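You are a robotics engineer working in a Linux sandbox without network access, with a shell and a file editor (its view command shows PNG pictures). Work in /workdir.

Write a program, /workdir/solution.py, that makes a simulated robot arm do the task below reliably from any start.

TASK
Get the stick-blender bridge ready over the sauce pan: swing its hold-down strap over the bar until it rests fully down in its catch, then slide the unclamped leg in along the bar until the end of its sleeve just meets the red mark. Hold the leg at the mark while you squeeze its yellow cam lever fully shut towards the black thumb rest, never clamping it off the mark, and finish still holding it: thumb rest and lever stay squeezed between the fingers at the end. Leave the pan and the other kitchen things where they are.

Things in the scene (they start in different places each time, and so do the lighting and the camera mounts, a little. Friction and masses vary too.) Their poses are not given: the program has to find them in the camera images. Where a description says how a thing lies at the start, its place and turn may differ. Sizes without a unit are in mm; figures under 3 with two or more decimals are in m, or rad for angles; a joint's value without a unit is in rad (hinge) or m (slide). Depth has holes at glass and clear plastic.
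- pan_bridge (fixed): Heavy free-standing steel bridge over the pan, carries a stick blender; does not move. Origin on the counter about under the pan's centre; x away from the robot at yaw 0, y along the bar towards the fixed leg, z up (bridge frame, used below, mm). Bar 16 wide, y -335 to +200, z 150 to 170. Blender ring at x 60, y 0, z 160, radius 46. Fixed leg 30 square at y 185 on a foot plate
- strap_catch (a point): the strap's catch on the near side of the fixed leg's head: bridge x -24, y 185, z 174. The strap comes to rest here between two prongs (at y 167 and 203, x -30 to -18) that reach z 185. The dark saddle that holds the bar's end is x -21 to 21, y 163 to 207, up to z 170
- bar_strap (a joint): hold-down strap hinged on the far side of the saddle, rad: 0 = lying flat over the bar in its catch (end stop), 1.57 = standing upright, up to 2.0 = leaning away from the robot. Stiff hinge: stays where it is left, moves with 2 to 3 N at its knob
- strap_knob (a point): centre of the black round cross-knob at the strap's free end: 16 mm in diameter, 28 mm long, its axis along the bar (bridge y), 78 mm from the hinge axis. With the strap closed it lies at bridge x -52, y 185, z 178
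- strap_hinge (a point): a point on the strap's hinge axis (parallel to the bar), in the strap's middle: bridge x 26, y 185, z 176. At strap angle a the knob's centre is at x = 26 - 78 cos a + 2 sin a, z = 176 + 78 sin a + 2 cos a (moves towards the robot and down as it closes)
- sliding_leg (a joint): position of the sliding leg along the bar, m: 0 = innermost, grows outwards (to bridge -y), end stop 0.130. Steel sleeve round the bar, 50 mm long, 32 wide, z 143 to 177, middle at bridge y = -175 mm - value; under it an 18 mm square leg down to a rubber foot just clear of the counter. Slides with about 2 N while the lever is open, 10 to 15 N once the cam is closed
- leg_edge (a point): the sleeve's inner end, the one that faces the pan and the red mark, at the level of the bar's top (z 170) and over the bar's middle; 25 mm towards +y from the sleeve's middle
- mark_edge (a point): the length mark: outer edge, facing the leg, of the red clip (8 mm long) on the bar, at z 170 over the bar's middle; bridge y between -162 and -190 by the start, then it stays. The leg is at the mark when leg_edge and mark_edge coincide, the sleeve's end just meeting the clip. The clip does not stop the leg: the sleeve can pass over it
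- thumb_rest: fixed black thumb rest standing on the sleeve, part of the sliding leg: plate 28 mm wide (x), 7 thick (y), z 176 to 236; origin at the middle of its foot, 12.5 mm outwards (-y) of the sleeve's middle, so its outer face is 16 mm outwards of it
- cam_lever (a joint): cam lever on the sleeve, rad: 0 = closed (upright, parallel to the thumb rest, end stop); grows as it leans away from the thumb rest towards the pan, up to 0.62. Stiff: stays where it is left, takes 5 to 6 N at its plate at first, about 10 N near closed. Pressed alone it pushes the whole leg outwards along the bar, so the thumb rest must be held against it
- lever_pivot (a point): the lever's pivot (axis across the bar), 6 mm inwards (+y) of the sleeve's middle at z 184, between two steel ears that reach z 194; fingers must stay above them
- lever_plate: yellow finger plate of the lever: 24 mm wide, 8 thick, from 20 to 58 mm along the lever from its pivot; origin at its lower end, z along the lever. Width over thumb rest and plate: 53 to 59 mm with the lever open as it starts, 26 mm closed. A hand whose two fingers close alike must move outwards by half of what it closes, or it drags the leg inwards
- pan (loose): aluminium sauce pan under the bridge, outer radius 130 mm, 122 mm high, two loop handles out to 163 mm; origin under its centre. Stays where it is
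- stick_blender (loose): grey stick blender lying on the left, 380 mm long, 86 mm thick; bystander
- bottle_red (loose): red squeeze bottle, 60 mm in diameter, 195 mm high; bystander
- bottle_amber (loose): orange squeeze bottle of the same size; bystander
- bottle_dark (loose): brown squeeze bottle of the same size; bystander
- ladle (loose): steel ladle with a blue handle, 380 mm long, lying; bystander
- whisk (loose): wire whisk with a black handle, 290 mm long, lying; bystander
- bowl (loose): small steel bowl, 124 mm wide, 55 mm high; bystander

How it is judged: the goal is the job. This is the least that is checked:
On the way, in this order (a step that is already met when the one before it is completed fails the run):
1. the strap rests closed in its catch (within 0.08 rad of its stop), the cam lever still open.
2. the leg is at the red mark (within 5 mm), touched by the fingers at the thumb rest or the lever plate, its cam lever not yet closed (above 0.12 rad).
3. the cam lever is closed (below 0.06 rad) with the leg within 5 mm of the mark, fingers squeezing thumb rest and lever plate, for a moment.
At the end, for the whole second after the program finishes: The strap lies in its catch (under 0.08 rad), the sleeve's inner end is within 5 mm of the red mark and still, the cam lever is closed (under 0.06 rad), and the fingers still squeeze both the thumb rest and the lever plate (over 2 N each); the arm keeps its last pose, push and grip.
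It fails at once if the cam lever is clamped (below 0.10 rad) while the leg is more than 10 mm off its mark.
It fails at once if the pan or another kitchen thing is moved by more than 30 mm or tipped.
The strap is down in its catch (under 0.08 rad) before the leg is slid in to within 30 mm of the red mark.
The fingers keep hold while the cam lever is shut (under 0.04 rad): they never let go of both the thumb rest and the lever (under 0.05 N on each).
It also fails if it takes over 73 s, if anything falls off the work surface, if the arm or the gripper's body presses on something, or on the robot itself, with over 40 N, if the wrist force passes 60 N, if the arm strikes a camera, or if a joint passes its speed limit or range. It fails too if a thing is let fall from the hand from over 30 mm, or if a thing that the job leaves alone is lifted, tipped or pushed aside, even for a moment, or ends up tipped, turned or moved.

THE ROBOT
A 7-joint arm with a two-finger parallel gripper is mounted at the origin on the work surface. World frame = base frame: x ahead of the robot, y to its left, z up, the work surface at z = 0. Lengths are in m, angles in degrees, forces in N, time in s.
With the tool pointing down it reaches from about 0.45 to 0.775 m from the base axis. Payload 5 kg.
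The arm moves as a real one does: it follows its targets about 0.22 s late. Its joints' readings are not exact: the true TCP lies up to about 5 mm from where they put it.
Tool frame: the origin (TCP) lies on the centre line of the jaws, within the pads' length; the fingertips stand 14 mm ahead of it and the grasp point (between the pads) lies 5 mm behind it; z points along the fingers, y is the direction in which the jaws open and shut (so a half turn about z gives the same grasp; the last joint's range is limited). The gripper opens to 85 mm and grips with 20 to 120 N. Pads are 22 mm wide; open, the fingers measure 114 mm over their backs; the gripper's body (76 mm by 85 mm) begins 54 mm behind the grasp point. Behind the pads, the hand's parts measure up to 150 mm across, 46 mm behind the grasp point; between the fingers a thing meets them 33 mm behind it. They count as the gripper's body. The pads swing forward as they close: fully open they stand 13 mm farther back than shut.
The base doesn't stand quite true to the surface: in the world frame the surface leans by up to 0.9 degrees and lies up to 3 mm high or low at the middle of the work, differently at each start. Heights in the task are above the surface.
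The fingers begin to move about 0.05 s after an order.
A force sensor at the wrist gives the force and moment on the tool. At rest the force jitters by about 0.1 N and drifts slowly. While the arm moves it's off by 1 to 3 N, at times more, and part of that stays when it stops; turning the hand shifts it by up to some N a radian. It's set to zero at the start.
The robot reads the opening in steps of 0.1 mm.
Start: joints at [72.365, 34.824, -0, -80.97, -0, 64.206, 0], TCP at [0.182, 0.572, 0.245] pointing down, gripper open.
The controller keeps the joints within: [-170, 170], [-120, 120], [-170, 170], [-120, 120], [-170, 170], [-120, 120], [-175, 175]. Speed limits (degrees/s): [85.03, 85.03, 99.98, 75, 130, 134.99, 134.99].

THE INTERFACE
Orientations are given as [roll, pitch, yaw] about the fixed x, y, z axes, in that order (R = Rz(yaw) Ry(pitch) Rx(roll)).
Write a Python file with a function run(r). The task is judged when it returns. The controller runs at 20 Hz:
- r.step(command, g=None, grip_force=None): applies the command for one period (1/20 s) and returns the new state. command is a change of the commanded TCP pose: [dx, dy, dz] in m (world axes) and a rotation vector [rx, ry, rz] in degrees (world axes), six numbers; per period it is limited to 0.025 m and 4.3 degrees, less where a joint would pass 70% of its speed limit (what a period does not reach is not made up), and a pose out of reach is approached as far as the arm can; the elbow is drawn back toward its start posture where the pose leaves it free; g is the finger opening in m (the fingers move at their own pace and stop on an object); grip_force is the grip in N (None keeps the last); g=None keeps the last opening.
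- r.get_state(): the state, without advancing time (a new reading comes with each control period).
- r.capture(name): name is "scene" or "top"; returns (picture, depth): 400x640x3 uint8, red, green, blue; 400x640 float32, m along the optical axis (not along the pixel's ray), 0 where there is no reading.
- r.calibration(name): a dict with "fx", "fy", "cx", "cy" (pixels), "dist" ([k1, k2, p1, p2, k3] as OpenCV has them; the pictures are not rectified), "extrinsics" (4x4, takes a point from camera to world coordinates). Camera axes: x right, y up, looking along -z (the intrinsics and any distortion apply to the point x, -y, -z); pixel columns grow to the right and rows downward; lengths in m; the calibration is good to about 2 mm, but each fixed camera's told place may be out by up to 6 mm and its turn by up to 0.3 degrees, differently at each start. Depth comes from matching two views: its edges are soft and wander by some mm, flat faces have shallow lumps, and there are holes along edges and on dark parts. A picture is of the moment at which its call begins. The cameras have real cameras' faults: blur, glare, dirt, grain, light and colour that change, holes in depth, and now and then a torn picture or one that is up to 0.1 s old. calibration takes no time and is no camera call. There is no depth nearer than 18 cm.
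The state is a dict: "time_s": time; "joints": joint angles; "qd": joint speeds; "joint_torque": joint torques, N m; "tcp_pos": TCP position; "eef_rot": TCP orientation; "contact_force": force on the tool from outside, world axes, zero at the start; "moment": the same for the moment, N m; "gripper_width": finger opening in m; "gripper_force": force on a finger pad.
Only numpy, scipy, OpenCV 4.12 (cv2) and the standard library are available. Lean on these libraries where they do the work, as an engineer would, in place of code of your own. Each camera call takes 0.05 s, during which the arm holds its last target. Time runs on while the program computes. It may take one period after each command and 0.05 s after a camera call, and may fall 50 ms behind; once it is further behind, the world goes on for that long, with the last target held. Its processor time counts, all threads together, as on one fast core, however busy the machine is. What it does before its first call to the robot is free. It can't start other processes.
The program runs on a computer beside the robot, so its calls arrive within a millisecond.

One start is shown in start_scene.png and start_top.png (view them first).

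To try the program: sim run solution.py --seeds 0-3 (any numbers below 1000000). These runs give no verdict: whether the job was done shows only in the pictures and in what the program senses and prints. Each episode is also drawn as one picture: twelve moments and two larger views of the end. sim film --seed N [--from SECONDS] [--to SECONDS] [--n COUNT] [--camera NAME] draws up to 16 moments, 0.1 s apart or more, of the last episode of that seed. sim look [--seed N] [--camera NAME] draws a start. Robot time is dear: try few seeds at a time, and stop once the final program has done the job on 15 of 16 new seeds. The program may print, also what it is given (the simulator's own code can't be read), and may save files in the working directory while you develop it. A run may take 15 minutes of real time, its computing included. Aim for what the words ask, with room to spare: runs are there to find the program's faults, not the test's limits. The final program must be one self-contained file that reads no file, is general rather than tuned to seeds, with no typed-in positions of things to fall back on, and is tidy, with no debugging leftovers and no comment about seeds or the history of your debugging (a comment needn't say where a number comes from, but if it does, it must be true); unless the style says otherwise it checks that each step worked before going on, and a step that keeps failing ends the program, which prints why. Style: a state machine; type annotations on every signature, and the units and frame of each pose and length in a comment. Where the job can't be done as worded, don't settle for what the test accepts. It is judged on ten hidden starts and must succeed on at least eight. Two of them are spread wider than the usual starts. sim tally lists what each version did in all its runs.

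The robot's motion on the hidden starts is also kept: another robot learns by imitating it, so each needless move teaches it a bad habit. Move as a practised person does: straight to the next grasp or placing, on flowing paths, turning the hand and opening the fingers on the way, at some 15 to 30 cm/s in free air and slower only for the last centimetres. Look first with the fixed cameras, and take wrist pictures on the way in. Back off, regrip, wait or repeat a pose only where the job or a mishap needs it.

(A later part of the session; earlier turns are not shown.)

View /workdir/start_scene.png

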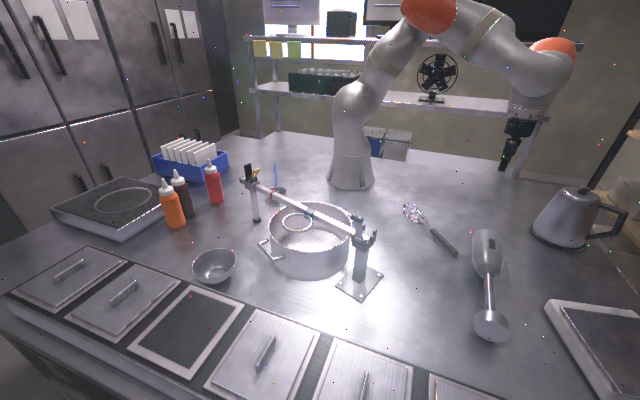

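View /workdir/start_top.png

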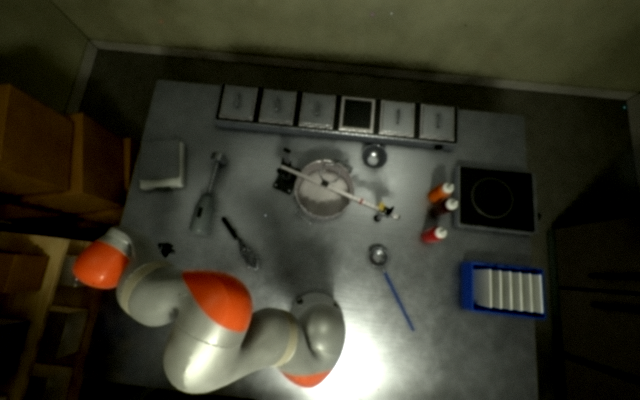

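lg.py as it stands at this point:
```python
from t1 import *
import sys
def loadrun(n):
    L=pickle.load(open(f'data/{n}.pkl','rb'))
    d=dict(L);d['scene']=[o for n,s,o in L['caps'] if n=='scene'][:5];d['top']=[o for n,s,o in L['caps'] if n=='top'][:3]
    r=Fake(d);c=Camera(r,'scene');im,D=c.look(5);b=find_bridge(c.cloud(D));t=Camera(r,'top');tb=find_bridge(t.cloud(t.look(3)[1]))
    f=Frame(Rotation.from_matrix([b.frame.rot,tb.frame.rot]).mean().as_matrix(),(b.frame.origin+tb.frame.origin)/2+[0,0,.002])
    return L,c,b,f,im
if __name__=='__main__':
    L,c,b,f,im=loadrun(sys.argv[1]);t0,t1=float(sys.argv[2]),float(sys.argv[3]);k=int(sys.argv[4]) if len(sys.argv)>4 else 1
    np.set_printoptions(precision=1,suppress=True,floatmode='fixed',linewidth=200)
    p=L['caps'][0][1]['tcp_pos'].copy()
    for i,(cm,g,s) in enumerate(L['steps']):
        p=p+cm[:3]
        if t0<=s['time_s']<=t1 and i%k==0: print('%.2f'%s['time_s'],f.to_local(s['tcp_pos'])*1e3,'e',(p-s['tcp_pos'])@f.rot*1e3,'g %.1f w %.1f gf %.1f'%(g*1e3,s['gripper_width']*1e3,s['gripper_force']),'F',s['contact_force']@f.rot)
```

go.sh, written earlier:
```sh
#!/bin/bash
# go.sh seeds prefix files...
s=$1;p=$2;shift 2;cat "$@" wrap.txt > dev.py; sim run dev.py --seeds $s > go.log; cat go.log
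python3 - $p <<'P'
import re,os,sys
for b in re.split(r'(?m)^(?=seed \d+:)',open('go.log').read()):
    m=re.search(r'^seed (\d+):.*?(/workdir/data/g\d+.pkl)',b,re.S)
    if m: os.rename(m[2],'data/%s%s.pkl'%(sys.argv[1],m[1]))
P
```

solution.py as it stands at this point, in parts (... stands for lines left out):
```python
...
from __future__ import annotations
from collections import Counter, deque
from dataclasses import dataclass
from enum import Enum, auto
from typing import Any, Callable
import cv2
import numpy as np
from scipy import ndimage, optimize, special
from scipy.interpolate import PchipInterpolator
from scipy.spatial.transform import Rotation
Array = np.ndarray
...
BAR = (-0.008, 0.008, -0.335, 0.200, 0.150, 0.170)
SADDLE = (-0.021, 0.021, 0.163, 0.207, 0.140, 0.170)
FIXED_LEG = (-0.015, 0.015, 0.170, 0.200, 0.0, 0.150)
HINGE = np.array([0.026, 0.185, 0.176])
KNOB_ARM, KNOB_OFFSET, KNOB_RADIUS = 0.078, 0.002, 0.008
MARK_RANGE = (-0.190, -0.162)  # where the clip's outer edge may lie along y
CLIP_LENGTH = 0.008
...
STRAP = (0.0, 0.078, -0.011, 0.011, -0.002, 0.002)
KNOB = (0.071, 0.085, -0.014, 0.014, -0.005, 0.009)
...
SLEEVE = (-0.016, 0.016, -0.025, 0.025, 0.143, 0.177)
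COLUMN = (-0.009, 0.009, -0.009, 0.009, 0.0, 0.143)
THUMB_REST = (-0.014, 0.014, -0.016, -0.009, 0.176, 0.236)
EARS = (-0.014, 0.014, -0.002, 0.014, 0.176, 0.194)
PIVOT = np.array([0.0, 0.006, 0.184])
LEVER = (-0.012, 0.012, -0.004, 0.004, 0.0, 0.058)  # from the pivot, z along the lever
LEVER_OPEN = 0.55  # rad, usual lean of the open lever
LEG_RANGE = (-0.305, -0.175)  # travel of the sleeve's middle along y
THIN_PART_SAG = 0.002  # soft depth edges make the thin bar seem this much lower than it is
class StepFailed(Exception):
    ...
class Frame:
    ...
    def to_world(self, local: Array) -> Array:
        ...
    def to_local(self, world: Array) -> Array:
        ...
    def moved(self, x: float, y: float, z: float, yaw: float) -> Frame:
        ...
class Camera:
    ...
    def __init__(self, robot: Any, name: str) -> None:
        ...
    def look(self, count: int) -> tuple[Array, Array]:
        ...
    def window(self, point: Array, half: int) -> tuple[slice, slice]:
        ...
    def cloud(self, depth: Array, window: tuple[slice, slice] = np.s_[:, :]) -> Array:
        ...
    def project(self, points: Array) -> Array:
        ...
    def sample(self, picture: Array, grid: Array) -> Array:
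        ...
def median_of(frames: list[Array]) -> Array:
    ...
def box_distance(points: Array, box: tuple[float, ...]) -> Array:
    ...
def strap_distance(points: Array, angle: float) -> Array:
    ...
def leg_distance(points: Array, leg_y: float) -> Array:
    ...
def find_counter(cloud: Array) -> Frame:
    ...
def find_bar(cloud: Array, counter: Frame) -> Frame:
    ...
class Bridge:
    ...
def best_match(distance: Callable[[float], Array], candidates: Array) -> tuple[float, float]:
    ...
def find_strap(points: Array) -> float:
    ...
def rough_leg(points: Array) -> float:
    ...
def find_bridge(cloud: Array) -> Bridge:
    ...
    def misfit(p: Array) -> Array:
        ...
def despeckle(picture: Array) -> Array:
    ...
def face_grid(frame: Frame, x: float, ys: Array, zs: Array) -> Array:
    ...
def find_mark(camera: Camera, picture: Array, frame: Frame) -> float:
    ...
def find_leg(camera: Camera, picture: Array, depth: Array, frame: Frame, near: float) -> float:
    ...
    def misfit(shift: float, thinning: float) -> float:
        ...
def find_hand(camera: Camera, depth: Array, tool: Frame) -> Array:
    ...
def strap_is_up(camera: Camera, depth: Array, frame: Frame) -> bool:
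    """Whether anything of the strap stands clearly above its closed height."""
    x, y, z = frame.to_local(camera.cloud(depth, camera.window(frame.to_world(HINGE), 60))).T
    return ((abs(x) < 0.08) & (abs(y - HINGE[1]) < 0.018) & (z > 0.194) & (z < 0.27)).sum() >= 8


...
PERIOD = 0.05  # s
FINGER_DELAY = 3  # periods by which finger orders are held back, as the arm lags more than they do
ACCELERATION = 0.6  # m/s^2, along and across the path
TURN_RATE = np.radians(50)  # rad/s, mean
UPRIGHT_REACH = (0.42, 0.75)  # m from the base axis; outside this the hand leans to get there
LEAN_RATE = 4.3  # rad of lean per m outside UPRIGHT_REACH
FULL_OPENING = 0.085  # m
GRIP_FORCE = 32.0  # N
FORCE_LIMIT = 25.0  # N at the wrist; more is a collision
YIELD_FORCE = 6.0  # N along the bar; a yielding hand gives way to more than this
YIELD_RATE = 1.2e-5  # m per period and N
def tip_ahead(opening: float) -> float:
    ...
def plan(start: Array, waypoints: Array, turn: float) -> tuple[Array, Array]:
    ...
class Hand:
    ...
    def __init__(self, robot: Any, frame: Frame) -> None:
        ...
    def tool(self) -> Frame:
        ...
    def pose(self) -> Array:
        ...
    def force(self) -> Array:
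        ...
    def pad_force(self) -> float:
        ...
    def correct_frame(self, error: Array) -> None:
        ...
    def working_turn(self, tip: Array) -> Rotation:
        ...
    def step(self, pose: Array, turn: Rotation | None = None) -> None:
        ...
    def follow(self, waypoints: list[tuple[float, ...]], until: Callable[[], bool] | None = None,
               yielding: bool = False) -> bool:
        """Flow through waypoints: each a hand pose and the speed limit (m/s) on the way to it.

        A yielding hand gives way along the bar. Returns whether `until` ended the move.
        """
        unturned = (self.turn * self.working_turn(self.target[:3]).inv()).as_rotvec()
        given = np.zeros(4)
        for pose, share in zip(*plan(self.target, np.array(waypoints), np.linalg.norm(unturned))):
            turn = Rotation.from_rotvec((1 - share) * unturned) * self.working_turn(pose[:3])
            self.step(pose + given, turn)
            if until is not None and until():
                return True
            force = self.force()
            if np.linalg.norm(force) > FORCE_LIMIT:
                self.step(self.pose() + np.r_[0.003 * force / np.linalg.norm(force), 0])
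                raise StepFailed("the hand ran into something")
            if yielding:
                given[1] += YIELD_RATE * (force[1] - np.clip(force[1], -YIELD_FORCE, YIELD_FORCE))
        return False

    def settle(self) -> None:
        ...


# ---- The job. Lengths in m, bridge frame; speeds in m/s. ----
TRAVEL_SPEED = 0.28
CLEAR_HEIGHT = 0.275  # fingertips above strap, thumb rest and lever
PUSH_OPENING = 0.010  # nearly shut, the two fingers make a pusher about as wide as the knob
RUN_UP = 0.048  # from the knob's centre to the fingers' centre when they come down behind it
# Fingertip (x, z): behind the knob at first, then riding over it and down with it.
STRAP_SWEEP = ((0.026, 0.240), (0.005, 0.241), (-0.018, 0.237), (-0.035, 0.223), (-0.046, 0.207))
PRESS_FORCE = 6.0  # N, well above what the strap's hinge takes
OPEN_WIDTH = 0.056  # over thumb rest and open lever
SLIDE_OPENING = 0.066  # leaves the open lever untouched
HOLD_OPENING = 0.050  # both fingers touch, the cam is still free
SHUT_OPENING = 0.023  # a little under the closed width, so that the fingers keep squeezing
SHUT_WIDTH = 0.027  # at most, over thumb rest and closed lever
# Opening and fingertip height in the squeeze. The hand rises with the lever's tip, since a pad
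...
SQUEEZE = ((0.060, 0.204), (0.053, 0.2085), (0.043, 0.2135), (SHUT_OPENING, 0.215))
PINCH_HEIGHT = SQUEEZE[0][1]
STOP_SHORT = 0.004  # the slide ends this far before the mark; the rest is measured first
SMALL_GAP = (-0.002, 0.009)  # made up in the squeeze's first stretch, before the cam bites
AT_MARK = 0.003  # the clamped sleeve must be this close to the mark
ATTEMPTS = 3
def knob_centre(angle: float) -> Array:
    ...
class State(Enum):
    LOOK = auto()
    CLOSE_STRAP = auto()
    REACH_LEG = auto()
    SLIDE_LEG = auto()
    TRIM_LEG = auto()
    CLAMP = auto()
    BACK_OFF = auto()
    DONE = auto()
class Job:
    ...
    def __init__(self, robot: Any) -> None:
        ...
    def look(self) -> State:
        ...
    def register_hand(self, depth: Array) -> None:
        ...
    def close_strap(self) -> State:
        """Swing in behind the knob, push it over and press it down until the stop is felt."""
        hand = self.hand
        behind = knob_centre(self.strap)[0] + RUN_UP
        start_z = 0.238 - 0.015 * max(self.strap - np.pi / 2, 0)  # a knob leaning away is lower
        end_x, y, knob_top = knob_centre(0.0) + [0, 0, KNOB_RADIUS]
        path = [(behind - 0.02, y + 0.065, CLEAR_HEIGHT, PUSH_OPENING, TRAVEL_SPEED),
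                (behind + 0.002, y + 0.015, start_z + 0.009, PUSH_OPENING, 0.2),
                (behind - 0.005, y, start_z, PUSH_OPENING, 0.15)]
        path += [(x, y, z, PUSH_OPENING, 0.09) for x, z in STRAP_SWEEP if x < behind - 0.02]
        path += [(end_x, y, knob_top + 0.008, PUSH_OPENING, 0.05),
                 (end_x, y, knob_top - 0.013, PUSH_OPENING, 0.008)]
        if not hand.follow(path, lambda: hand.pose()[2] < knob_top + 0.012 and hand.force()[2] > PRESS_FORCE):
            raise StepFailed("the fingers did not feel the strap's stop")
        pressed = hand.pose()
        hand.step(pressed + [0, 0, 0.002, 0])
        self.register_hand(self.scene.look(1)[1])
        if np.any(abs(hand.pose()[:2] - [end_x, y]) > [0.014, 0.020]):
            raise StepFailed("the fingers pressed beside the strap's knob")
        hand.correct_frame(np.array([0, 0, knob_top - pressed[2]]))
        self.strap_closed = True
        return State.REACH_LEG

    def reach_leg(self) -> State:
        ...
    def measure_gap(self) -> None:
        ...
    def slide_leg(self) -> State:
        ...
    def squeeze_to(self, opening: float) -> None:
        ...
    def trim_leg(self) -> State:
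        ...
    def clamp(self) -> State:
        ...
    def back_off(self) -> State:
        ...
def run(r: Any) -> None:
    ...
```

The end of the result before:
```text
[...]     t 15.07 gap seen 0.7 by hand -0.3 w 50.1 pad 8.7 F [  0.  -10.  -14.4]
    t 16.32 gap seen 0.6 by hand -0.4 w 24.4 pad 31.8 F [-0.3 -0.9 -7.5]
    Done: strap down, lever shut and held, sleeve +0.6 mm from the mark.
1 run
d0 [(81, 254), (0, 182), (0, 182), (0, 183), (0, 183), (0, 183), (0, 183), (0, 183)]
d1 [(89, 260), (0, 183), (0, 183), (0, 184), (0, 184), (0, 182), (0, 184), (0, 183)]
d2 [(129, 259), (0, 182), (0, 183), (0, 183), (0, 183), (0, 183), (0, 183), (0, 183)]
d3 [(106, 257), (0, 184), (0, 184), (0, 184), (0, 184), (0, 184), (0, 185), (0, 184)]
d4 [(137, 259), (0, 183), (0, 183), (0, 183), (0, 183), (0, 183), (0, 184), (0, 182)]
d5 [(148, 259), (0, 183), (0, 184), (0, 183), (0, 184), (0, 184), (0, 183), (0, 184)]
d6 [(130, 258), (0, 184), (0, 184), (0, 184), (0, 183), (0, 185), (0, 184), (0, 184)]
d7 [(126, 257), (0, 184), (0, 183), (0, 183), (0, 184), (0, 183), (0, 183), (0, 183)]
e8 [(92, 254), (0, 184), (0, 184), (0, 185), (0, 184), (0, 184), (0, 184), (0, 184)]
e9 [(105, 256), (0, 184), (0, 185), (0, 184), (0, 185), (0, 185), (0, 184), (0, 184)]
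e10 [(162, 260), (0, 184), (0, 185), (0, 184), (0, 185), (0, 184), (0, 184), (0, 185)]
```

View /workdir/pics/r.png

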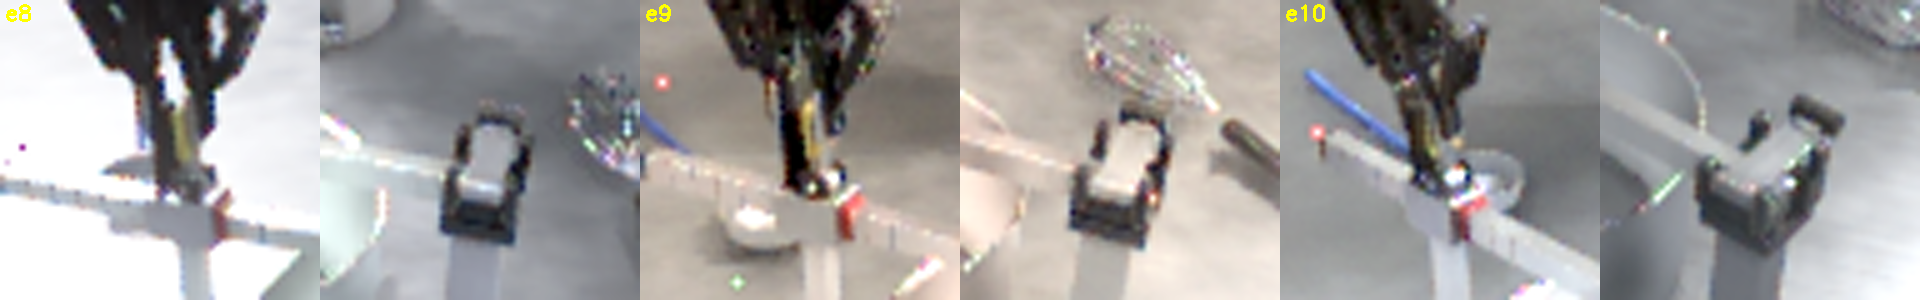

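```bash
cd /workdir; python3 lg.py e9 3.7 5.6
```

```text
3.72 [ 94.6 178.7 245.6] e [-16.8  -1.7   0.4] g 10.0 w 10.0 gf 0.0 F [-0.3 -1.6 -0.5]
3.77 [ 90.9 178.0 245.5] e [-17.5  -1.0   0.9] g 10.0 w 10.0 gf 0.0 F [-0.1 -1.2 -0.8]
3.82 [ 86.9 177.7 245.6] e [-18.0  -0.7   1.3] g 10.0 w 10.0 gf 0.0 F [-0.0 -0.6 -0.7]
3.87 [ 82.7 177.4 245.9] e [-18.3  -0.4   1.5] g 10.0 w 10.0 gf 0.0 F [-0.3 -1.1  0.1]
3.92 [ 78.4 177.3 246.2] e [-18.5  -0.3   1.7] g 10.0 w 10.0 gf 0.0 F [-0.5 -1.0 -0.2]
3.97 [ 74.0 177.2 246.6] e [-18.6  -0.2   1.7] g 10.0 w 10.0 gf 0.0 F [-0.3 -0.5 -0.7]
4.02 [ 69.8 177.2 247.0] e [-18.8  -0.2   1.7] g 10.0 w 10.0 gf 2.1 F [3.6 0.2 4.0]
4.07 [ 65.5 177.2 247.7] e [-19.1  -0.2   1.5] g 10.0 w 10.0 gf 1.8 F [3.4 0.0 3.5]
4.12 [ 61.1 177.2 248.1] e [-19.1  -0.2   1.4] g 10.0 w 10.0 gf 1.6 F [ 2.5 -0.1  2.7]
4.17 [ 56.6 177.1 248.5] e [-19.1  -0.1   1.3] g 10.0 w 10.0 gf 1.4 F [ 2.3 -0.4  3.4]
4.22 [ 52.1 177.1 248.9] e [-19.1  -0.1   1.2] g 10.0 w 10.0 gf 1.3 F [ 2.3 -0.1  2.9]
4.27 [ 47.6 177.1 249.3] e [-19.0  -0.1   1.1] g 10.0 w 10.0 gf 1.2 F [ 2.2 -0.1  2.1]
4.32 [ 43.1 177.1 249.6] e [-19.0  -0.1   1.1] g 10.0 w 10.0 gf 1.1 F [1.7 0.2 2.1]
4.37 [ 38.6 177.2 249.9] e [-19.0  -0.2   1.0] g 10.0 w 10.0 gf 1.0 F [ 1.4  1.1 -0.8]
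4.42 [ 34.1 177.1 250.1] e [-18.9  -0.1   0.8] g 10.0 w 10.0 gf 1.1 F [ 1.5  1.0 -2.3]
4.47 [ 29.6 177.1 250.3] e [-18.9  -0.1   0.4] g 10.0 w 10.0 gf 1.1 F [ 2.0  0.2 -2.6]
4.52 [ 25.1 177.1 250.5] e [-18.9  -0.1  -0.3] g 10.0 w 10.0 gf 1.2 F [ 1.9 -0.2 -2.5]
4.57 [ 20.6 177.1 250.6] e [-18.9  -0.1  -1.1] g 10.0 w 10.0 gf 1.4 F [ 2.1 -0.4 -2.5]
4.62 [ 16.1 177.1 250.5] e [-18.8  -0.1  -2.0] g 10.0 w 10.0 gf 1.5 F [ 2.6 -0.5 -3.2]
4.67 [ 11.7 177.1 250.2] e [-18.7  -0.1  -2.9] g 10.0 w 10.0 gf 1.7 F [ 2.8 -0.5 -3.9]
4.72 [  7.3 177.1 249.6] e [-18.4  -0.1  -4.1] g 10.0 w 10.0 gf 2.1 F [ 4.5 -0.8 -4.3]
4.77 [  2.9 177.0 248.9] e [-17.8  -0.0  -5.8] g 10.0 w 10.0 gf 2.5 F [ 4.9 -1.2 -5.2]
4.82 [ -1.3 177.0 247.8] e [-16.9  -0.0  -7.7] g 10.0 w 10.0 gf 3.4 F [ 6.4 -0.4 -6.9]
4.87 [ -5.3 177.0 246.3] e [-16.1  -0.0  -9.4] g 10.0 w 10.0 gf 5.1 F [  9.6  -0.1 -10.2]
4.92 [ -8.9 177.0 244.3] e [-15.5   0.0 -10.7] g 10.0 w 10.0 gf 9.3 F [ 17.7   1.0 -18.6]
4.97 [-12.1 177.0 241.9] e [5.3 0.2 0.3] g 10.0 w 10.0 gf 12.9 F [ 25.3   1.5 -24.9]
5.02 [-14.4 176.9 239.7] e [7.5 0.2 3.1] g 10.0 w 10.0 gf 14.0 F [ 24.8   1.9 -27.2]
5.07 [-14.4 176.9 239.2] e [ 2.1  0.2 -1.7] g 10.0 w 10.0 gf 9.0 F [ 17.2   1.6 -17.7]
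5.12 [-14.1 177.0 239.1] e [ 1.8  0.1 -0.9] g 10.0 w 10.0 gf 4.3 F [ 8.5  0.4 -7.2]
5.17 [-14.4 177.0 238.5] e [2.1 0.1 1.8] g 10.0 w 10.0 gf 2.7 F [ 4.8 -0.6 -2.8]
5.22 [-14.9 177.0 237.9] e [2.6 0.1 5.8] g 10.0 w 10.0 gf 2.6 F [ 4.6 -0.7 -3.4]
5.27 [-15.3 177.0 237.9] e [ 3.0  0.1 10.5] g 10.0 w 10.0 gf 4.7 F [ 8.6 -0.6 -8.6]
5.32 [-15.4 177.0 238.8] e [ 3.1  0.1 15.3] g 10.0 w 10.0 gf 5.0 F [  9.6  -0.9 -10.8]
5.37 [-15.6 177.0 240.9] e [ 3.3  0.1 18.9] g 10.0 w 10.0 gf 1.8 F [ 4.6 -0.8 -3.5]
5.42 [-16.1 177.1 244.2] e [ 3.8  0.1 21.3] g 10.0 w 10.0 gf 0.0 F [-0.3 -0.3 -0.9]
5.47 [-16.3 177.1 248.3] e [ 4.0 -0.0 23.0] g 10.0 w 10.0 gf 0.0 F [-0.5 -0.8 -1.0]
5.52 [-16.4 177.2 252.9] e [ 4.0 -0.1 24.0] g 10.0 w 10.0 gf 0.0 F [-1.0 -0.4  0.0]
5.57 [-16.4 177.2 257.9] e [ 4.1 -0.1 24.7] g 10.0 w 10.0 gf 0.0 F [-0.5 -0.5 -0.1]
```

```bash
cd /workdir; cat > qs.py <<'E'
import numpy as np
from scipy.interpolate import PchipInterpolator as P
from scipy.optimize import differential_evolution
def knob(a): return 26-78*np.cos(a)+2*np.sin(a),176+78*np.sin(a)+2*np.cos(a)
def sim(pts,EX,EZ,MU,a0=1.8):
    pts=np.array([(90,234)]+list(pts)+[(-52,194),(-52,175)],float);m=np.r_[0,np.cumsum(np.hypot(*np.diff(pts,axis=0).T))]
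    path=P(m,pts)(np.arange(0,m[-1],1.));path=np.array([np.convolve(np.pad(c,6,'edge'),np.ones(13)/13,'valid') for c in path.T]).T
    a=np.full(EX.shape,a0);F=np.zeros(EX.shape)
    for p,d in zip(path[1:],np.diff(path,axis=0)):
        x,z=p[0]+EX,p[1]+EZ;a1=a.copy()
        for _ in range(3):
            kx,kz=knob(a);vx=kx-np.clip(kx,x-11,x+11);vz=np.minimum(kz-z,0);D=np.hypot(vx,vz)+1e-9;nx,nz=vx/D,vz/D
            tx,tz=-np.sin(a),-np.cos(a);c=nx*tx+nz*tz;pen=np.maximum(8-D,0)
            a=np.maximum(a-pen/np.maximum(c,.1)/78,0)
        on=(a<a1-1e-6)&(a>0);mv=(a1-a)*78
        slip=(d[0]-mv*tx)*(-nz)+(d[1]-mv*tz)*nx
        eff=c+MU*np.tanh(slip*8)*(-nz*tx+nx*tz)
        F=np.where(on,np.maximum(F,1/np.maximum(np.minimum(eff,c+.3),.02)),F)
    return a,F
ex,ez=np.arange(-14,15,3.5),np.arange(-9,10,3.)
EX,EZ=np.meshgrid(ex,ez)
def show(p,mu=1.25):
    a,F=sim(p,EX,EZ,mu);print(np.round(p).tolist());print(np.where(a>.03,99,F).round(1))
np.set_printoptions(linewidth=150,suppress=True)
show([(26,240),(5,241),(-18,237),(-35,223),(-46,207)],1.05)
def mk(v): return list(zip([40,15,-3,-20,-34,-45],v))
W=np.exp(-(EX/9)**2/2-(EZ/6)**2/2)
def cost(v):
    a,F=sim(mk(v),EX,EZ,1.25);return (W*np.where(a>.03,12,np.minimum(F,10))).sum()/W.sum()+.002*np.abs(np.diff(v,2)).sum()
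r=differential_evolution(cost,[(236,250),(238,254),(232,254),(220,248),(205,238),(196,222)],maxiter=18,popsize=8,polish=False,seed=1)
show(mk(r.x));show(mk(r.x),1.05)
E
time python3 qs.py
```

```text
[[26, 240], [5, 241], [-18, 237], [-35, 223], [-46, 207]]
[[50.  50.  50.  50.  50.  50.  50.  50.  50. ]
 [25.  28.3 25.5 39.3 50.  50.  50.  50.  50. ]
 [ 7.6  8.1  7.4  8.1  9.1 11.  16.  50.  50. ]
 [ 4.8  4.7  4.4  4.7  4.5  4.7  5.6  6.9 10.1]
 [ 3.2  3.1  3.2  3.1  3.   3.1  3.2  3.4  4. ]
 [ 5.5  2.4  2.3  2.3  2.3  2.3  2.2  2.3  2.4]
 [50.   1.9  1.8  1.8  1.8  1.7  1.7  1.7  1.7]]
[[40.0, 245.0], [15.0, 252.0], [-3.0, 249.0], [-20.0, 241.0], [-34.0, 229.0], [-45.0, 212.0]]
[[ 5.6  5.2  5.4  5.7  8.5 16.2 50.  50.  50. ]
 [ 3.7  3.3  3.1  3.1  3.3  3.7  5.  10.1 50. ]
 [ 2.8  2.6  2.4  2.3  2.1  2.1  2.2  2.4  3.2]
 [ 2.3  2.1  2.   1.8  1.7  1.6  1.5  1.5  1.5]
 [ 3.   1.8  1.7  1.6  1.5  1.4  1.3  1.2  1.2]
 [99.   1.5  1.5  1.6  1.6  1.5  1.3  1.2  1.1]
 [99.  99.   2.   2.2  2.2  2.2  2.2  2.2  2.2]]
[[40.0, 245.0], [15.0, 252.0], [-3.0, 249.0], [-20.0, 241.0], [-34.0, 229.0], [-45.0, 212.0]]
[[ 3.5  3.3  3.4  3.6  4.3  5.5 12.  50.  50. ]
 [ 2.7  2.5  2.4  2.4  2.5  2.7  3.3  4.7 49.4]
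 [ 2.3  2.1  2.   1.9  1.8  1.8  1.9  2.   2.5]
 [ 1.9  1.8  1.7  1.6  1.5  1.5  1.4  1.4  1.4]
 [ 2.5  1.6  1.5  1.4  1.4  1.3  1.3  1.2  1.1]
 [99.   1.5  1.5  1.6  1.6  1.5  1.3  1.1  1.1]
 [99.  99.   2.   2.1  2.1  2.1  2.1  2.1  2.1]]

real	0m30.076s
user	0m28.114s
sys	0m0.214s
```

```bash
cd /workdir; python3 - <<'E'
s=open('solution.py').read()
def rep(a,b):
    global s
    assert s.count(a)==1,a
    s=s.replace(a,b)
rep('''# Fingertip (x, z): behind the knob at first, then riding over it and down with it.
STRAP_SWEEP = ((0.026, 0.240), (0.005, 0.241), (-0.018, 0.237), (-0.035, 0.223), (-0.046, 0.207))
''','''# Fingertip (x, z): behind the knob, then over it and down with it. The tips must be over the knob
# early, as friction locks a half-closed strap against a push from the side.
STRAP_SWEEP = ((0.040, 0.245), (0.015, 0.252), (-0.003, 0.249),
               (-0.020, 0.241), (-0.034, 0.229), (-0.045, 0.212))
''')
rep("if x < behind - 0.02]","if x < behind - 0.025]")
rep('''np.linalg.norm(force), 0])
''','''np.linalg.norm(force), 0])
                self.settle()
''')
rep("(z > 0.194) & (z < 0.27)","(z > 0.191) & (z < 0.27)")
open('solution.py','w').write(s)
E
sed -i '/STOP_SHORT/d' e3.py; ./go.sh 9 e solution.py dbg.py e3.py | grep -v workdir; python3 lg.py e9 3.9 6.6 3; awk 'length>110{print FILENAME": "FNR}' solution.py; sed -n 1,330p solution.py
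```

```text
seed 9: ran (13.52 s, 0.17 s of it while the program computed)
  peaks (forces smoothed over 0.04 s; joint_speed as a share of its limit): {'wrist_N': 22.81, 'joint_speed': 0.32}
  printed:
    bridge [508. 113.  -6.] yaw -7 strap 1.82 leg -256 goal -193.0 Rmax 0.689 Rmin 0.492
    t 0.57 corr [-10.   8.   4.]
    t 5.97 corr [ 9.8 -3.3 -0. ]
    t 5.97 corr [ 0.   0.  -6.8]
    t 8.82 corr [ 3.8 -1.2  0. ]
    t 10.32 gap seen 4.6 by hand 4.3 w 66.1 pad 1.0 F [ 1.1 -2.6 -1.9]
    t 12.12 gap seen 0.9 by hand 0.5 w 24.4 pad 31.7 F [-0.9  0.6 -6.5]
    Done: strap down, lever shut and held, sleeve +0.9 mm from the mark.
1 run
3.92 [ 70.2 177.2 250.2] e [-18.3  -0.2   4.2] g 10.0 w 10.0 gf 2.1 F [ 3.8 -0.1  4.2]
4.08 [ 57.3 177.2 253.6] e [-18.3  -0.2   5.0] g 10.0 w 10.0 gf 1.4 F [2.6 0.7 2.1]
4.22 [ 44.3 177.1 257.1] e [-18.2  -0.1   4.8] g 10.0 w 10.0 gf 1.0 F [ 1.7 -0.4 -2.1]
4.38 [ 31.3 177.1 260.3] e [-18.6  -0.1   0.0] g 10.0 w 10.0 gf 1.1 F [ 1.6 -0.0 -2.1]
4.53 [ 18.1 177.1 260.2] e [-18.3  -0.1  -3.9] g 10.0 w 10.0 gf 1.5 F [ 2.3 -0.4 -2.8]
4.67 [  5.3 177.1 257.3] e [-17.2  -0.1  -7.6] g 10.0 w 10.0 gf 1.8 F [ 3.6 -0.6 -3.4]
4.83 [ -6.7 177.1 251.8] e [-15.4  -0.1 -10.8] g 10.0 w 10.0 gf 1.1 F [ 2.8 -0.7 -1.1]
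4.97 [-17.5 177.1 244.0] e [-12.8  -0.1 -13.7] g 10.0 w 10.0 gf 0.9 F [ 1.8 -0.8 -0.3]
5.12 [-26.4 177.1 234.2] e [ -9.5  -0.1 -14.0] g 10.0 w 10.0 gf 1.1 F [ 2.4 -0.4 -0.2]
5.28 [-32.9 177.1 224.4] e [ -6.5  -0.1 -10.8] g 10.0 w 10.0 gf 1.2 F [ 2.7 -0.7 -0.1]
5.42 [-37.3 177.1 216.6] e [ -4.4  -0.1 -10.1] g 10.0 w 10.0 gf 0.9 F [ 2.3 -0.5  0.5]
5.58 [-40.2 177.0 209.6] e [-1.8 -0.0 -6.7] g 10.0 w 10.0 gf 0.7 F [ 1.1 -0.4  0.9]
5.72 [-41.5 177.0 204.8] e [-0.5 -0.0 -3.2] g 10.0 w 10.0 gf 0.6 F [ 1.3 -0.8  0.7]
5.88 [-41.6 177.1 202.8] e [-0.4 -0.1 -2.3] g 10.0 w 10.0 gf 6.4 F [ 0.3 -1.5 12.1]
6.08 [-41.6 177.1 203.3] e [ 0.0 -0.2  4.4] g 10.0 w 10.0 gf 0.7 F [-0.1 -1.2  0.9]
6.22 [-41.7 176.8 207.0] e [ 0.1 -2.4 16.0] g 10.0 w 10.0 gf 0.0 F [-0.3 -0.3 -1.0]
6.38 [-41.7 174.8 218.2] e [  0.8 -10.0  20.3] g 10.0 w 10.0 gf 0.0 F [-0.3 -0.1 -0.9]
6.53 [-40.7 166.9 232.8] e [  4.8 -27.6  19.9] g 10.7 w 10.2 gf 0.0 F [-0.2  1.0 -0.6]
solution.py: 113
solution.py: 216
solution.py: 268
"""Close the blender bridge's strap, slide its leg to the red mark and clamp it there.

The bridge is found by fitting its known shape to both cameras' depth. The nearly shut fingers
push the strap over until they feel its stop. The open hand then comes down astride thumb rest
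and lever, pushes the leg in with the outer finger, and squeezes the lever shut while that finger
stands still. Mark, leg and hand are all measured in the scene camera, so its errors cancel.
"""
from __future__ import annotations

from collections import Counter, deque
from dataclasses import dataclass
from enum import Enum, auto
from typing import Any, Callable

import cv2
import numpy as np
from scipy import ndimage, optimize, special
from scipy.interpolate import PchipInterpolator
from scipy.spatial.transform import Rotation

Array = np.ndarray

# ---- The bridge. All lengths in m, bridge frame; a box is (x0, x1, y0, y1, z0, z1). ----
BAR = (-0.008, 0.008, -0.335, 0.200, 0.150, 0.170)
SADDLE = (-0.021, 0.021, 0.163, 0.207, 0.140, 0.170)
FIXED_LEG = (-0.015, 0.015, 0.170, 0.200, 0.0, 0.150)
HINGE = np.array([0.026, 0.185, 0.176])
KNOB_ARM, KNOB_OFFSET, KNOB_RADIUS = 0.078, 0.002, 0.008
MARK_RANGE = (-0.190, -0.162)  # where the clip's outer edge may lie along y
CLIP_LENGTH = 0.008
# Parts of the strap, from the hinge: x along the strap, z across it.
STRAP = (0.0, 0.078, -0.011, 0.011, -0.002, 0.002)
KNOB = (0.071, 0.085, -0.014, 0.014, -0.005, 0.009)
# Parts of the sliding leg, y from the sleeve's middle.
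SLEEVE = (-0.016, 0.016, -0.025, 0.025, 0.143, 0.177)
COLUMN = (-0.009, 0.009, -0.009, 0.009, 0.0, 0.143)
THUMB_REST = (-0.014, 0.014, -0.016, -0.009, 0.176, 0.236)
EARS = (-0.014, 0.014, -0.002, 0.014, 0.176, 0.194)
PIVOT = np.array([0.0, 0.006, 0.184])
LEVER = (-0.012, 0.012, -0.004, 0.004, 0.0, 0.058)  # from the pivot, z along the lever
LEVER_OPEN = 0.55  # rad, usual lean of the open lever
LEG_RANGE = (-0.305, -0.175)  # travel of the sleeve's middle along y
THIN_PART_SAG = 0.002  # soft depth edges make the thin bar seem this much lower than it is


class StepFailed(Exception):
    """A step did not work; the message says why."""


@dataclass(frozen=True)
class Frame:
    """A pose in the world frame: rotation matrix and origin (m)."""

    rot: Array
    origin: Array

    def to_world(self, local: Array) -> Array:
        """Points of this frame (m) in the world frame (m)."""
        return np.asarray(local) @ self.rot.T + self.origin

    def to_local(self, world: Array) -> Array:
        """World points (m) in this frame (m)."""
        return (np.asarray(world) - self.origin) @ self.rot

    def moved(self, x: float, y: float, z: float, yaw: float) -> Frame:
        """This frame shifted along its own axes (m) and turned about its z (rad)."""
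        turn = Rotation.from_euler("z", yaw).as_matrix()
        return Frame(self.rot @ turn, self.to_world([x, y, z]))


class Camera:
    """A fixed camera with its calibration."""

    def __init__(self, robot: Any, name: str) -> None:
        self.robot, self.name = robot, name
        cal = robot.calibration(name)
        self.matrix = np.array([[cal["fx"], 0, cal["cx"]], [0, cal["fy"], cal["cy"]], [0, 0, 1.0]])
        self.dist = np.asarray(cal["dist"], float)
        pose = np.asarray(cal["extrinsics"], float)
        self.frame = Frame(pose[:3, :3] * [1, -1, -1], pose[:3, 3])  # OpenCV's axes, world frame

    def look(self, count: int) -> tuple[Array, Array]:
        """Median picture and depth (m, 0 = none) of an odd count of frames: drops torn ones."""
        pictures, depths = zip(*(self.robot.capture(self.name) for _ in range(count)))
        return despeckle(median_of(list(pictures))), median_of(list(depths))

    def window(self, point: Array, half: int) -> tuple[slice, slice]:
        """Rows and columns within `half` pixels of a point (m, world frame)."""
        col, row = self.project(point).astype(int)
        return slice(max(row - half, 0), row + half), slice(max(col - half, 0), col + half)

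    def cloud(self, depth: Array, window: tuple[slice, slice] = np.s_[:, :]) -> Array:
        """The depth readings as points (m, world frame), less those smeared out behind edges."""
        nearest = cv2.erode(np.where(depth > 0, depth, np.float32(9)), np.ones((3, 3), np.uint8))
        keep = np.zeros(depth.shape, bool)
        keep[window] = ((depth > 0) & (depth < 1.7) & (depth - nearest < 0.015))[window]
        if not keep.any():
            raise StepFailed(f"the {self.name} camera gives no depth")
        rows, cols = np.nonzero(keep)
        pixels = np.stack([cols, rows], 1).astype(np.float32)[:, None]
        rays = cv2.undistortPoints(pixels, self.matrix, self.dist)[:, 0]
        return self.frame.to_world(np.c_[rays, np.ones(len(rays))] * depth[rows, cols, None])

    def project(self, points: Array) -> Array:
        """Pixel (column, row) of points (m, world frame) of any array shape."""
        local = self.frame.to_local(points.reshape(-1, 3))
        pixels = cv2.projectPoints(local, np.zeros(3), np.zeros(3), self.matrix, self.dist)[0]
        return pixels.reshape(*points.shape[:-1], 2)

    def sample(self, picture: Array, grid: Array) -> Array:
        """The picture's values at a two-dimensional grid of points (m, world frame)."""
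        pixels = self.project(grid).astype(np.float32)
        return cv2.remap(picture.astype(np.float32), pixels, None, cv2.INTER_CUBIC, borderMode=cv2.BORDER_REPLICATE)


def median_of(frames: list[Array]) -> Array:
    """Pixelwise median of a few frames, by exchange sort (much faster here than np.median)."""
    for end in range(len(frames) - 1, len(frames) // 2 - 1, -1):
        for i in range(end):
            a, b = frames[i], frames[i + 1]
            frames[i], frames[i + 1] = np.minimum(a, b), np.maximum(a, b)
    return frames[len(frames) // 2]


def box_distance(points: Array, box: tuple[float, ...]) -> Array:
    """Signed distance (m) of points from a box in the same frame."""
    low, high = np.array(box[0::2]), np.array(box[1::2])
    beyond = np.maximum(low - points, points - high)
    return np.linalg.norm(np.maximum(beyond, 0), axis=-1) + np.minimum(beyond.max(-1), 0)


def strap_distance(points: Array, angle: float) -> Array:
    """Distance (m) of points (m, bridge frame) from the strap standing at an angle (rad)."""
    c, s = np.cos(angle), np.sin(angle)
    local = (points - HINGE) @ np.array([[-c, 0, s], [0, 1, 0], [s, 0, c]])
    return np.minimum(box_distance(local, STRAP), box_distance(local, KNOB))


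def leg_distance(points: Array, leg_y: float) -> Array:
    """Distance (m) of points (m, bridge frame) from the leg with its sleeve's middle at leg_y."""
    local = points - [0, leg_y, 0]
    c, s = np.cos(LEVER_OPEN), np.sin(LEVER_OPEN)
    on_lever = (local - PIVOT) @ np.array([[1, 0, 0], [0, c, s], [0, -s, c]])
    parts = [box_distance(local, box) for box in (SLEEVE, COLUMN, THUMB_REST, EARS)]
    return np.min(parts + [box_distance(on_lever, LEVER)], axis=0)


def find_counter(cloud: Array) -> Frame:
    """The counter's plane, from points (m, world frame), as a frame with z along its normal."""
    x, y, z = cloud.T
    near = cloud[(x > 0.25) & (x < 0.78) & (abs(y) < 0.5) & (abs(z) < 0.04)][::5]
    if len(near) < 300:
        raise StepFailed("the counter is not seen")
    design = np.c_[near[:, :2], np.ones(len(near))]
    plane = np.array([0, 0, np.median(near[:, 2])])
    for band in (0.015, 0.008, 0.005, 0.004):
        on = abs(design @ plane - near[:, 2]) < band
        plane = np.linalg.lstsq(design[on], near[on, 2], rcond=None)[0]
    lean = Rotation.from_rotvec([plane[1], -plane[0], 0]).as_matrix()
    return Frame(lean, np.array([0, 0, plane[2]]))


def find_bar(cloud: Array, counter: Frame) -> Frame:
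    """Rough bridge frame, from the longest straight run of points at the bar's height."""
    cell = 0.005  # m
    local = counter.to_local(cloud)
    x, y, z = local.T
    high = local[(x > 0.2) & (x < 1.0) & (abs(y) < 0.65) & (z > 0.145) & (z < 0.27), :2]
    cells = np.unique(np.round(high / cell), axis=0) * cell
    if len(cells) < 100:
        raise StepFailed("the bar is not seen")
    best = (0, 0.0, 0.0)  # cells on the line, its yaw (rad), its distance from the base (m)
    for yaw in np.radians(np.arange(-70, 70, 0.5)):
        across = cells @ [np.cos(yaw), np.sin(yaw)]
        votes = np.convolve(np.bincount(np.round(across / cell + 200).astype(int)), np.ones(3), "same")
        best = max(best, (votes.max(), yaw, (votes.argmax() - 200) * cell))
    _, yaw, offset = best
    across, along = cells @ [np.cos(yaw), np.sin(yaw)], cells @ [-np.sin(yaw), np.cos(yaw)]
    filled = np.zeros(600)
    filled[np.round(along[abs(across - offset) < 0.035] / cell + 300).astype(int)] = 1
    length = round((SADDLE[3] - BAR[2]) / cell)
    # The saddle's end, with free space beyond it, counts most: bottles may adjoin the other end.
    cover = np.correlate(filled, np.r_[np.ones(length - 6), np.full(6, 3), np.full(6, -3)], "valid")
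    if cover.max() < 0.7 * length:
        raise StepFailed("nothing as long as the bar is seen")
    end = (cover.argmax() + length - 1 - 300) * cell
    return counter.moved(0, 0, 0, yaw).moved(offset, end - SADDLE[3], 0, 0)


@dataclass(frozen=True)
class Bridge:
    """The bridge as one camera sees it."""

    frame: Frame  # bridge frame in the world frame
    strap: float  # rad
    leg_y: float  # m, bridge frame: the sleeve's middle


def best_match(distance: Callable[[float], Array], candidates: Array) -> tuple[float, float]:
    """The candidate that brings most points near a part, and the soft count of those points."""
    counts = [np.exp(-((distance(c) / 0.004) ** 2)).sum() for c in candidates]
    return float(candidates[np.argmax(counts)]), float(max(counts))


def find_strap(points: Array) -> float:
    """Rough angle (rad) of the strap, from points (m, bridge frame)."""
    x, y, z = points.T
    near = points[(abs(x) < 0.09) & (abs(y - HINGE[1]) < 0.035) & (z > 0.19) & (z < 0.28)]
    angle, seen = best_match(lambda a: strap_distance(near, a), np.arange(0.0, 2.05, 0.05))
    return angle if seen >= 5 else 0.0


def rough_leg(points: Array) -> float:
    """Rough bridge y (m) of the sleeve's middle, from points (m, bridge frame)."""
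    x, y, z = points.T
    near = points[(abs(x) < 0.025) & (y > BAR[2]) & (y < -0.13) & (abs(z - 0.14) < 0.11) & (abs(z - 0.16) > 0.02)]
    leg_y, seen = best_match(lambda v: leg_distance(near, v), np.arange(*LEG_RANGE, 0.004))
    if seen < 5:
        raise StepFailed("the sliding leg is not seen")
    return leg_y


def find_bridge(cloud: Array) -> Bridge:
    """Fit the bridge's model to one camera's points (m, world frame)."""
    rough = find_bar(cloud, find_counter(cloud))
    local = rough.to_local(cloud)
    x, y, z = local.T
    head = (abs(y - HINGE[1]) < 0.035) & (x > -0.07) & (x < 0.09) & (z > 0.03) & (z < 0.28)
    span = (abs(x) < 0.025) & (y > BAR[2] - 0.015) & (y < SADDLE[2]) & (z < 0.25)
    span &= (z > 0.14) | ((y < LEG_RANGE[1]) & (z > 0.03))
    points = cloud[head | span]

    def misfit(p: Array) -> Array:
        q = rough.moved(*p[:4]).to_local(points)
        parts = [box_distance(q, box) for box in (BAR, SADDLE, FIXED_LEG)]
        return np.min(parts + [strap_distance(q, p[4]), leg_distance(q, p[5])], axis=0)

    guess = [0, 0, 0, 0, find_strap(local), rough_leg(local)]
    fit = optimize.least_squares(misfit, guess, loss="cauchy", f_scale=0.002,
                                 x_scale=[1, 1, 1, 4, 15, 1], ftol=1e-4, max_nfev=15)
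    if np.median(abs(fit.fun)) > 0.004:
        raise StepFailed("the bridge's model does not fit the depth")
    return Bridge(rough.moved(*fit.x[:4]), float(fit.x[4]), float(fit.x[5]))


def despeckle(picture: Array) -> Array:
    """The picture with stuck pixels, far brighter or darker than all neighbours, filled in."""
    ring = np.array([[1, 1, 1], [1, 0, 1], [1, 1, 1]], np.uint8)
    excess = cv2.max(cv2.subtract(picture, cv2.dilate(picture, ring)),
                     cv2.subtract(cv2.erode(picture, ring), picture))
    stuck = cv2.dilate(~cv2.inRange(excess, (0, 0, 0), (45, 45, 45)), np.ones((3, 3), np.uint8))
    return cv2.copyTo(cv2.medianBlur(picture, 3), stuck, picture.copy())


def face_grid(frame: Frame, x: float, ys: Array, zs: Array) -> Array:
    """World points (m) of an upright grid in the bridge frame: a row per z, a column per y."""
    y, z = np.meshgrid(ys, zs)
    return frame.to_world(np.stack([np.full_like(y, x), y, z], -1))


def find_mark(camera: Camera, picture: Array, frame: Frame) -> float:
    """Bridge y (m) of the red clip's outer edge, from the bar's side that faces the camera."""
    step = 0.00025  # m
    ys = np.arange(MARK_RANGE[0] - 0.03, MARK_RANGE[1] + 0.035, step)
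    side = camera.sample(picture, face_grid(frame, BAR[1] + 0.001, ys, np.linspace(0.152, 0.165, 8)))
    red, green, blue = side.mean(0).T
    redness = (red - (green + blue) / 2) / side.mean()
    stripe = ndimage.gaussian_filter1d(redness, 0.003 / step) - ndimage.gaussian_filter1d(redness, 0.009 / step)
    edges = ys - CLIP_LENGTH / 2
    stripe[(edges < MARK_RANGE[0] - 0.012) | (edges > MARK_RANGE[1] + 0.012)] = 0
    if stripe.max() < 0.04:
        raise StepFailed("the red mark is not seen")
    return float(edges[stripe.argmax()])


def find_leg(camera: Camera, picture: Array, depth: Array, frame: Frame, near: float) -> float:
    """Bridge y (m) of the sleeve's middle: roughly from depth, then from the column's edges."""
    local = frame.to_local(camera.cloud(depth, camera.window(frame.to_world([0, near, 0.09]), 55)))
    x, y, z = local.T
    points = local[(abs(x) < 0.025) & (abs(y - near) < 0.06) & (z > 0.03) & (z < 0.147)]
    rough, seen = best_match(lambda v: leg_distance(points, v), near + np.arange(-0.04, 0.04, 0.002))
    if seen < 10:
        raise StepFailed("the sliding leg is not seen")

    # The column's three visible upright edges, as they fall on the plane x = 0.
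    eye = frame.to_local(camera.frame.origin)
    corners = np.array([(cx, rough + cy) for cx in COLUMN[:2] for cy in COLUMN[2:4]])
    corners = np.delete(corners, np.linalg.norm(corners - eye[:2], axis=1).argmax(), 0)
    edges = np.sort(eye[1] + (corners[:, 1] - eye[1]) * eye[0] / (eye[0] - corners[:, 0]))
    ys = np.arange(edges[0] - 0.014, edges[2] + 0.014, 0.001)
    grid = face_grid(frame, 0.0, ys, np.linspace(0.03, 0.12, 40))
    bands = camera.sample(picture, grid).mean(2).reshape(10, 4, -1).mean(1).T
    blur = 0.55 * np.ptp(ys) / np.ptp(camera.project(grid[20])[:, 0])

    def misfit(shift: float, thinning: float) -> float:
        """How badly two faces before a smooth background explain the bands; glare thins them."""
        moved = np.clip(edges, edges[0] + thinning, edges[2] - thinning) + shift
        steps = special.ndtr((ys[:, None] - moved) / blur)
        design = np.c_[np.ones_like(ys), np.linspace(-1, 1, len(ys)), -np.diff(steps)]
        design = np.r_[design, [[0, 0, 0.4, -0.4]]]  # the two faces are mostly alike
        target = np.r_[bands, np.zeros((1, bands.shape[1]))]
        error = design @ np.linalg.solve(design.T @ design, design.T @ target) - target
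        return float(np.log((error**2).mean(0) + 1.0).mean())

    trials = [(s, t) for s in np.linspace(-0.006, 0.006, 41) for t in (0.0, 0.001, 0.002, 0.003)]
    return rough + float(min(trials, key=lambda trial: misfit(*trial))[0])


def find_hand(camera: Camera, depth: Array, tool: Frame) -> Array:
    """Sideways shift (m, world axes) of the hand in the depth from `tool`, its pose as read.

    The gripper's coupling and the wrist's flange are round about the tool's axis.
    """
    local = tool.to_local(camera.cloud(depth, camera.window(tool.to_world([0, 0, -0.165]), 60)))
    behind = -local[:, 2]
    coupling, flange = (behind > 0.116) & (behind < 0.148), (behind > 0.180) & (behind < 0.215)
    keep = (coupling | flange) & (np.hypot(local[:, 0], local[:, 1]) < 0.075)
    if keep.sum() < 100:
        raise StepFailed("the hand is not seen")
    radius = np.where(coupling, 0.0355, 0.0465 + 0.17 * (behind - 0.180))[keep]
    fit = optimize.least_squares(lambda c: np.linalg.norm(local[keep, :2] - c, axis=1) - radius,
                                 [0, 0], loss="cauchy", f_scale=0.002, ftol=1e-4)
    if np.median(abs(fit.fun)) > 0.003 or np.linalg.norm(fit.x) > 0.025:
        raise StepFailed("the hand is not seen where the arm's readings put it")
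    return tool.rot[:, :2] @ fit.x


def strap_is_up(camera: Camera, depth: Array, frame: Frame) -> bool:
    """Whether anything of the strap stands clearly above its closed height."""
    x, y, z = frame.to_local(camera.cloud(depth, camera.window(frame.to_world(HINGE), 60))).T
```

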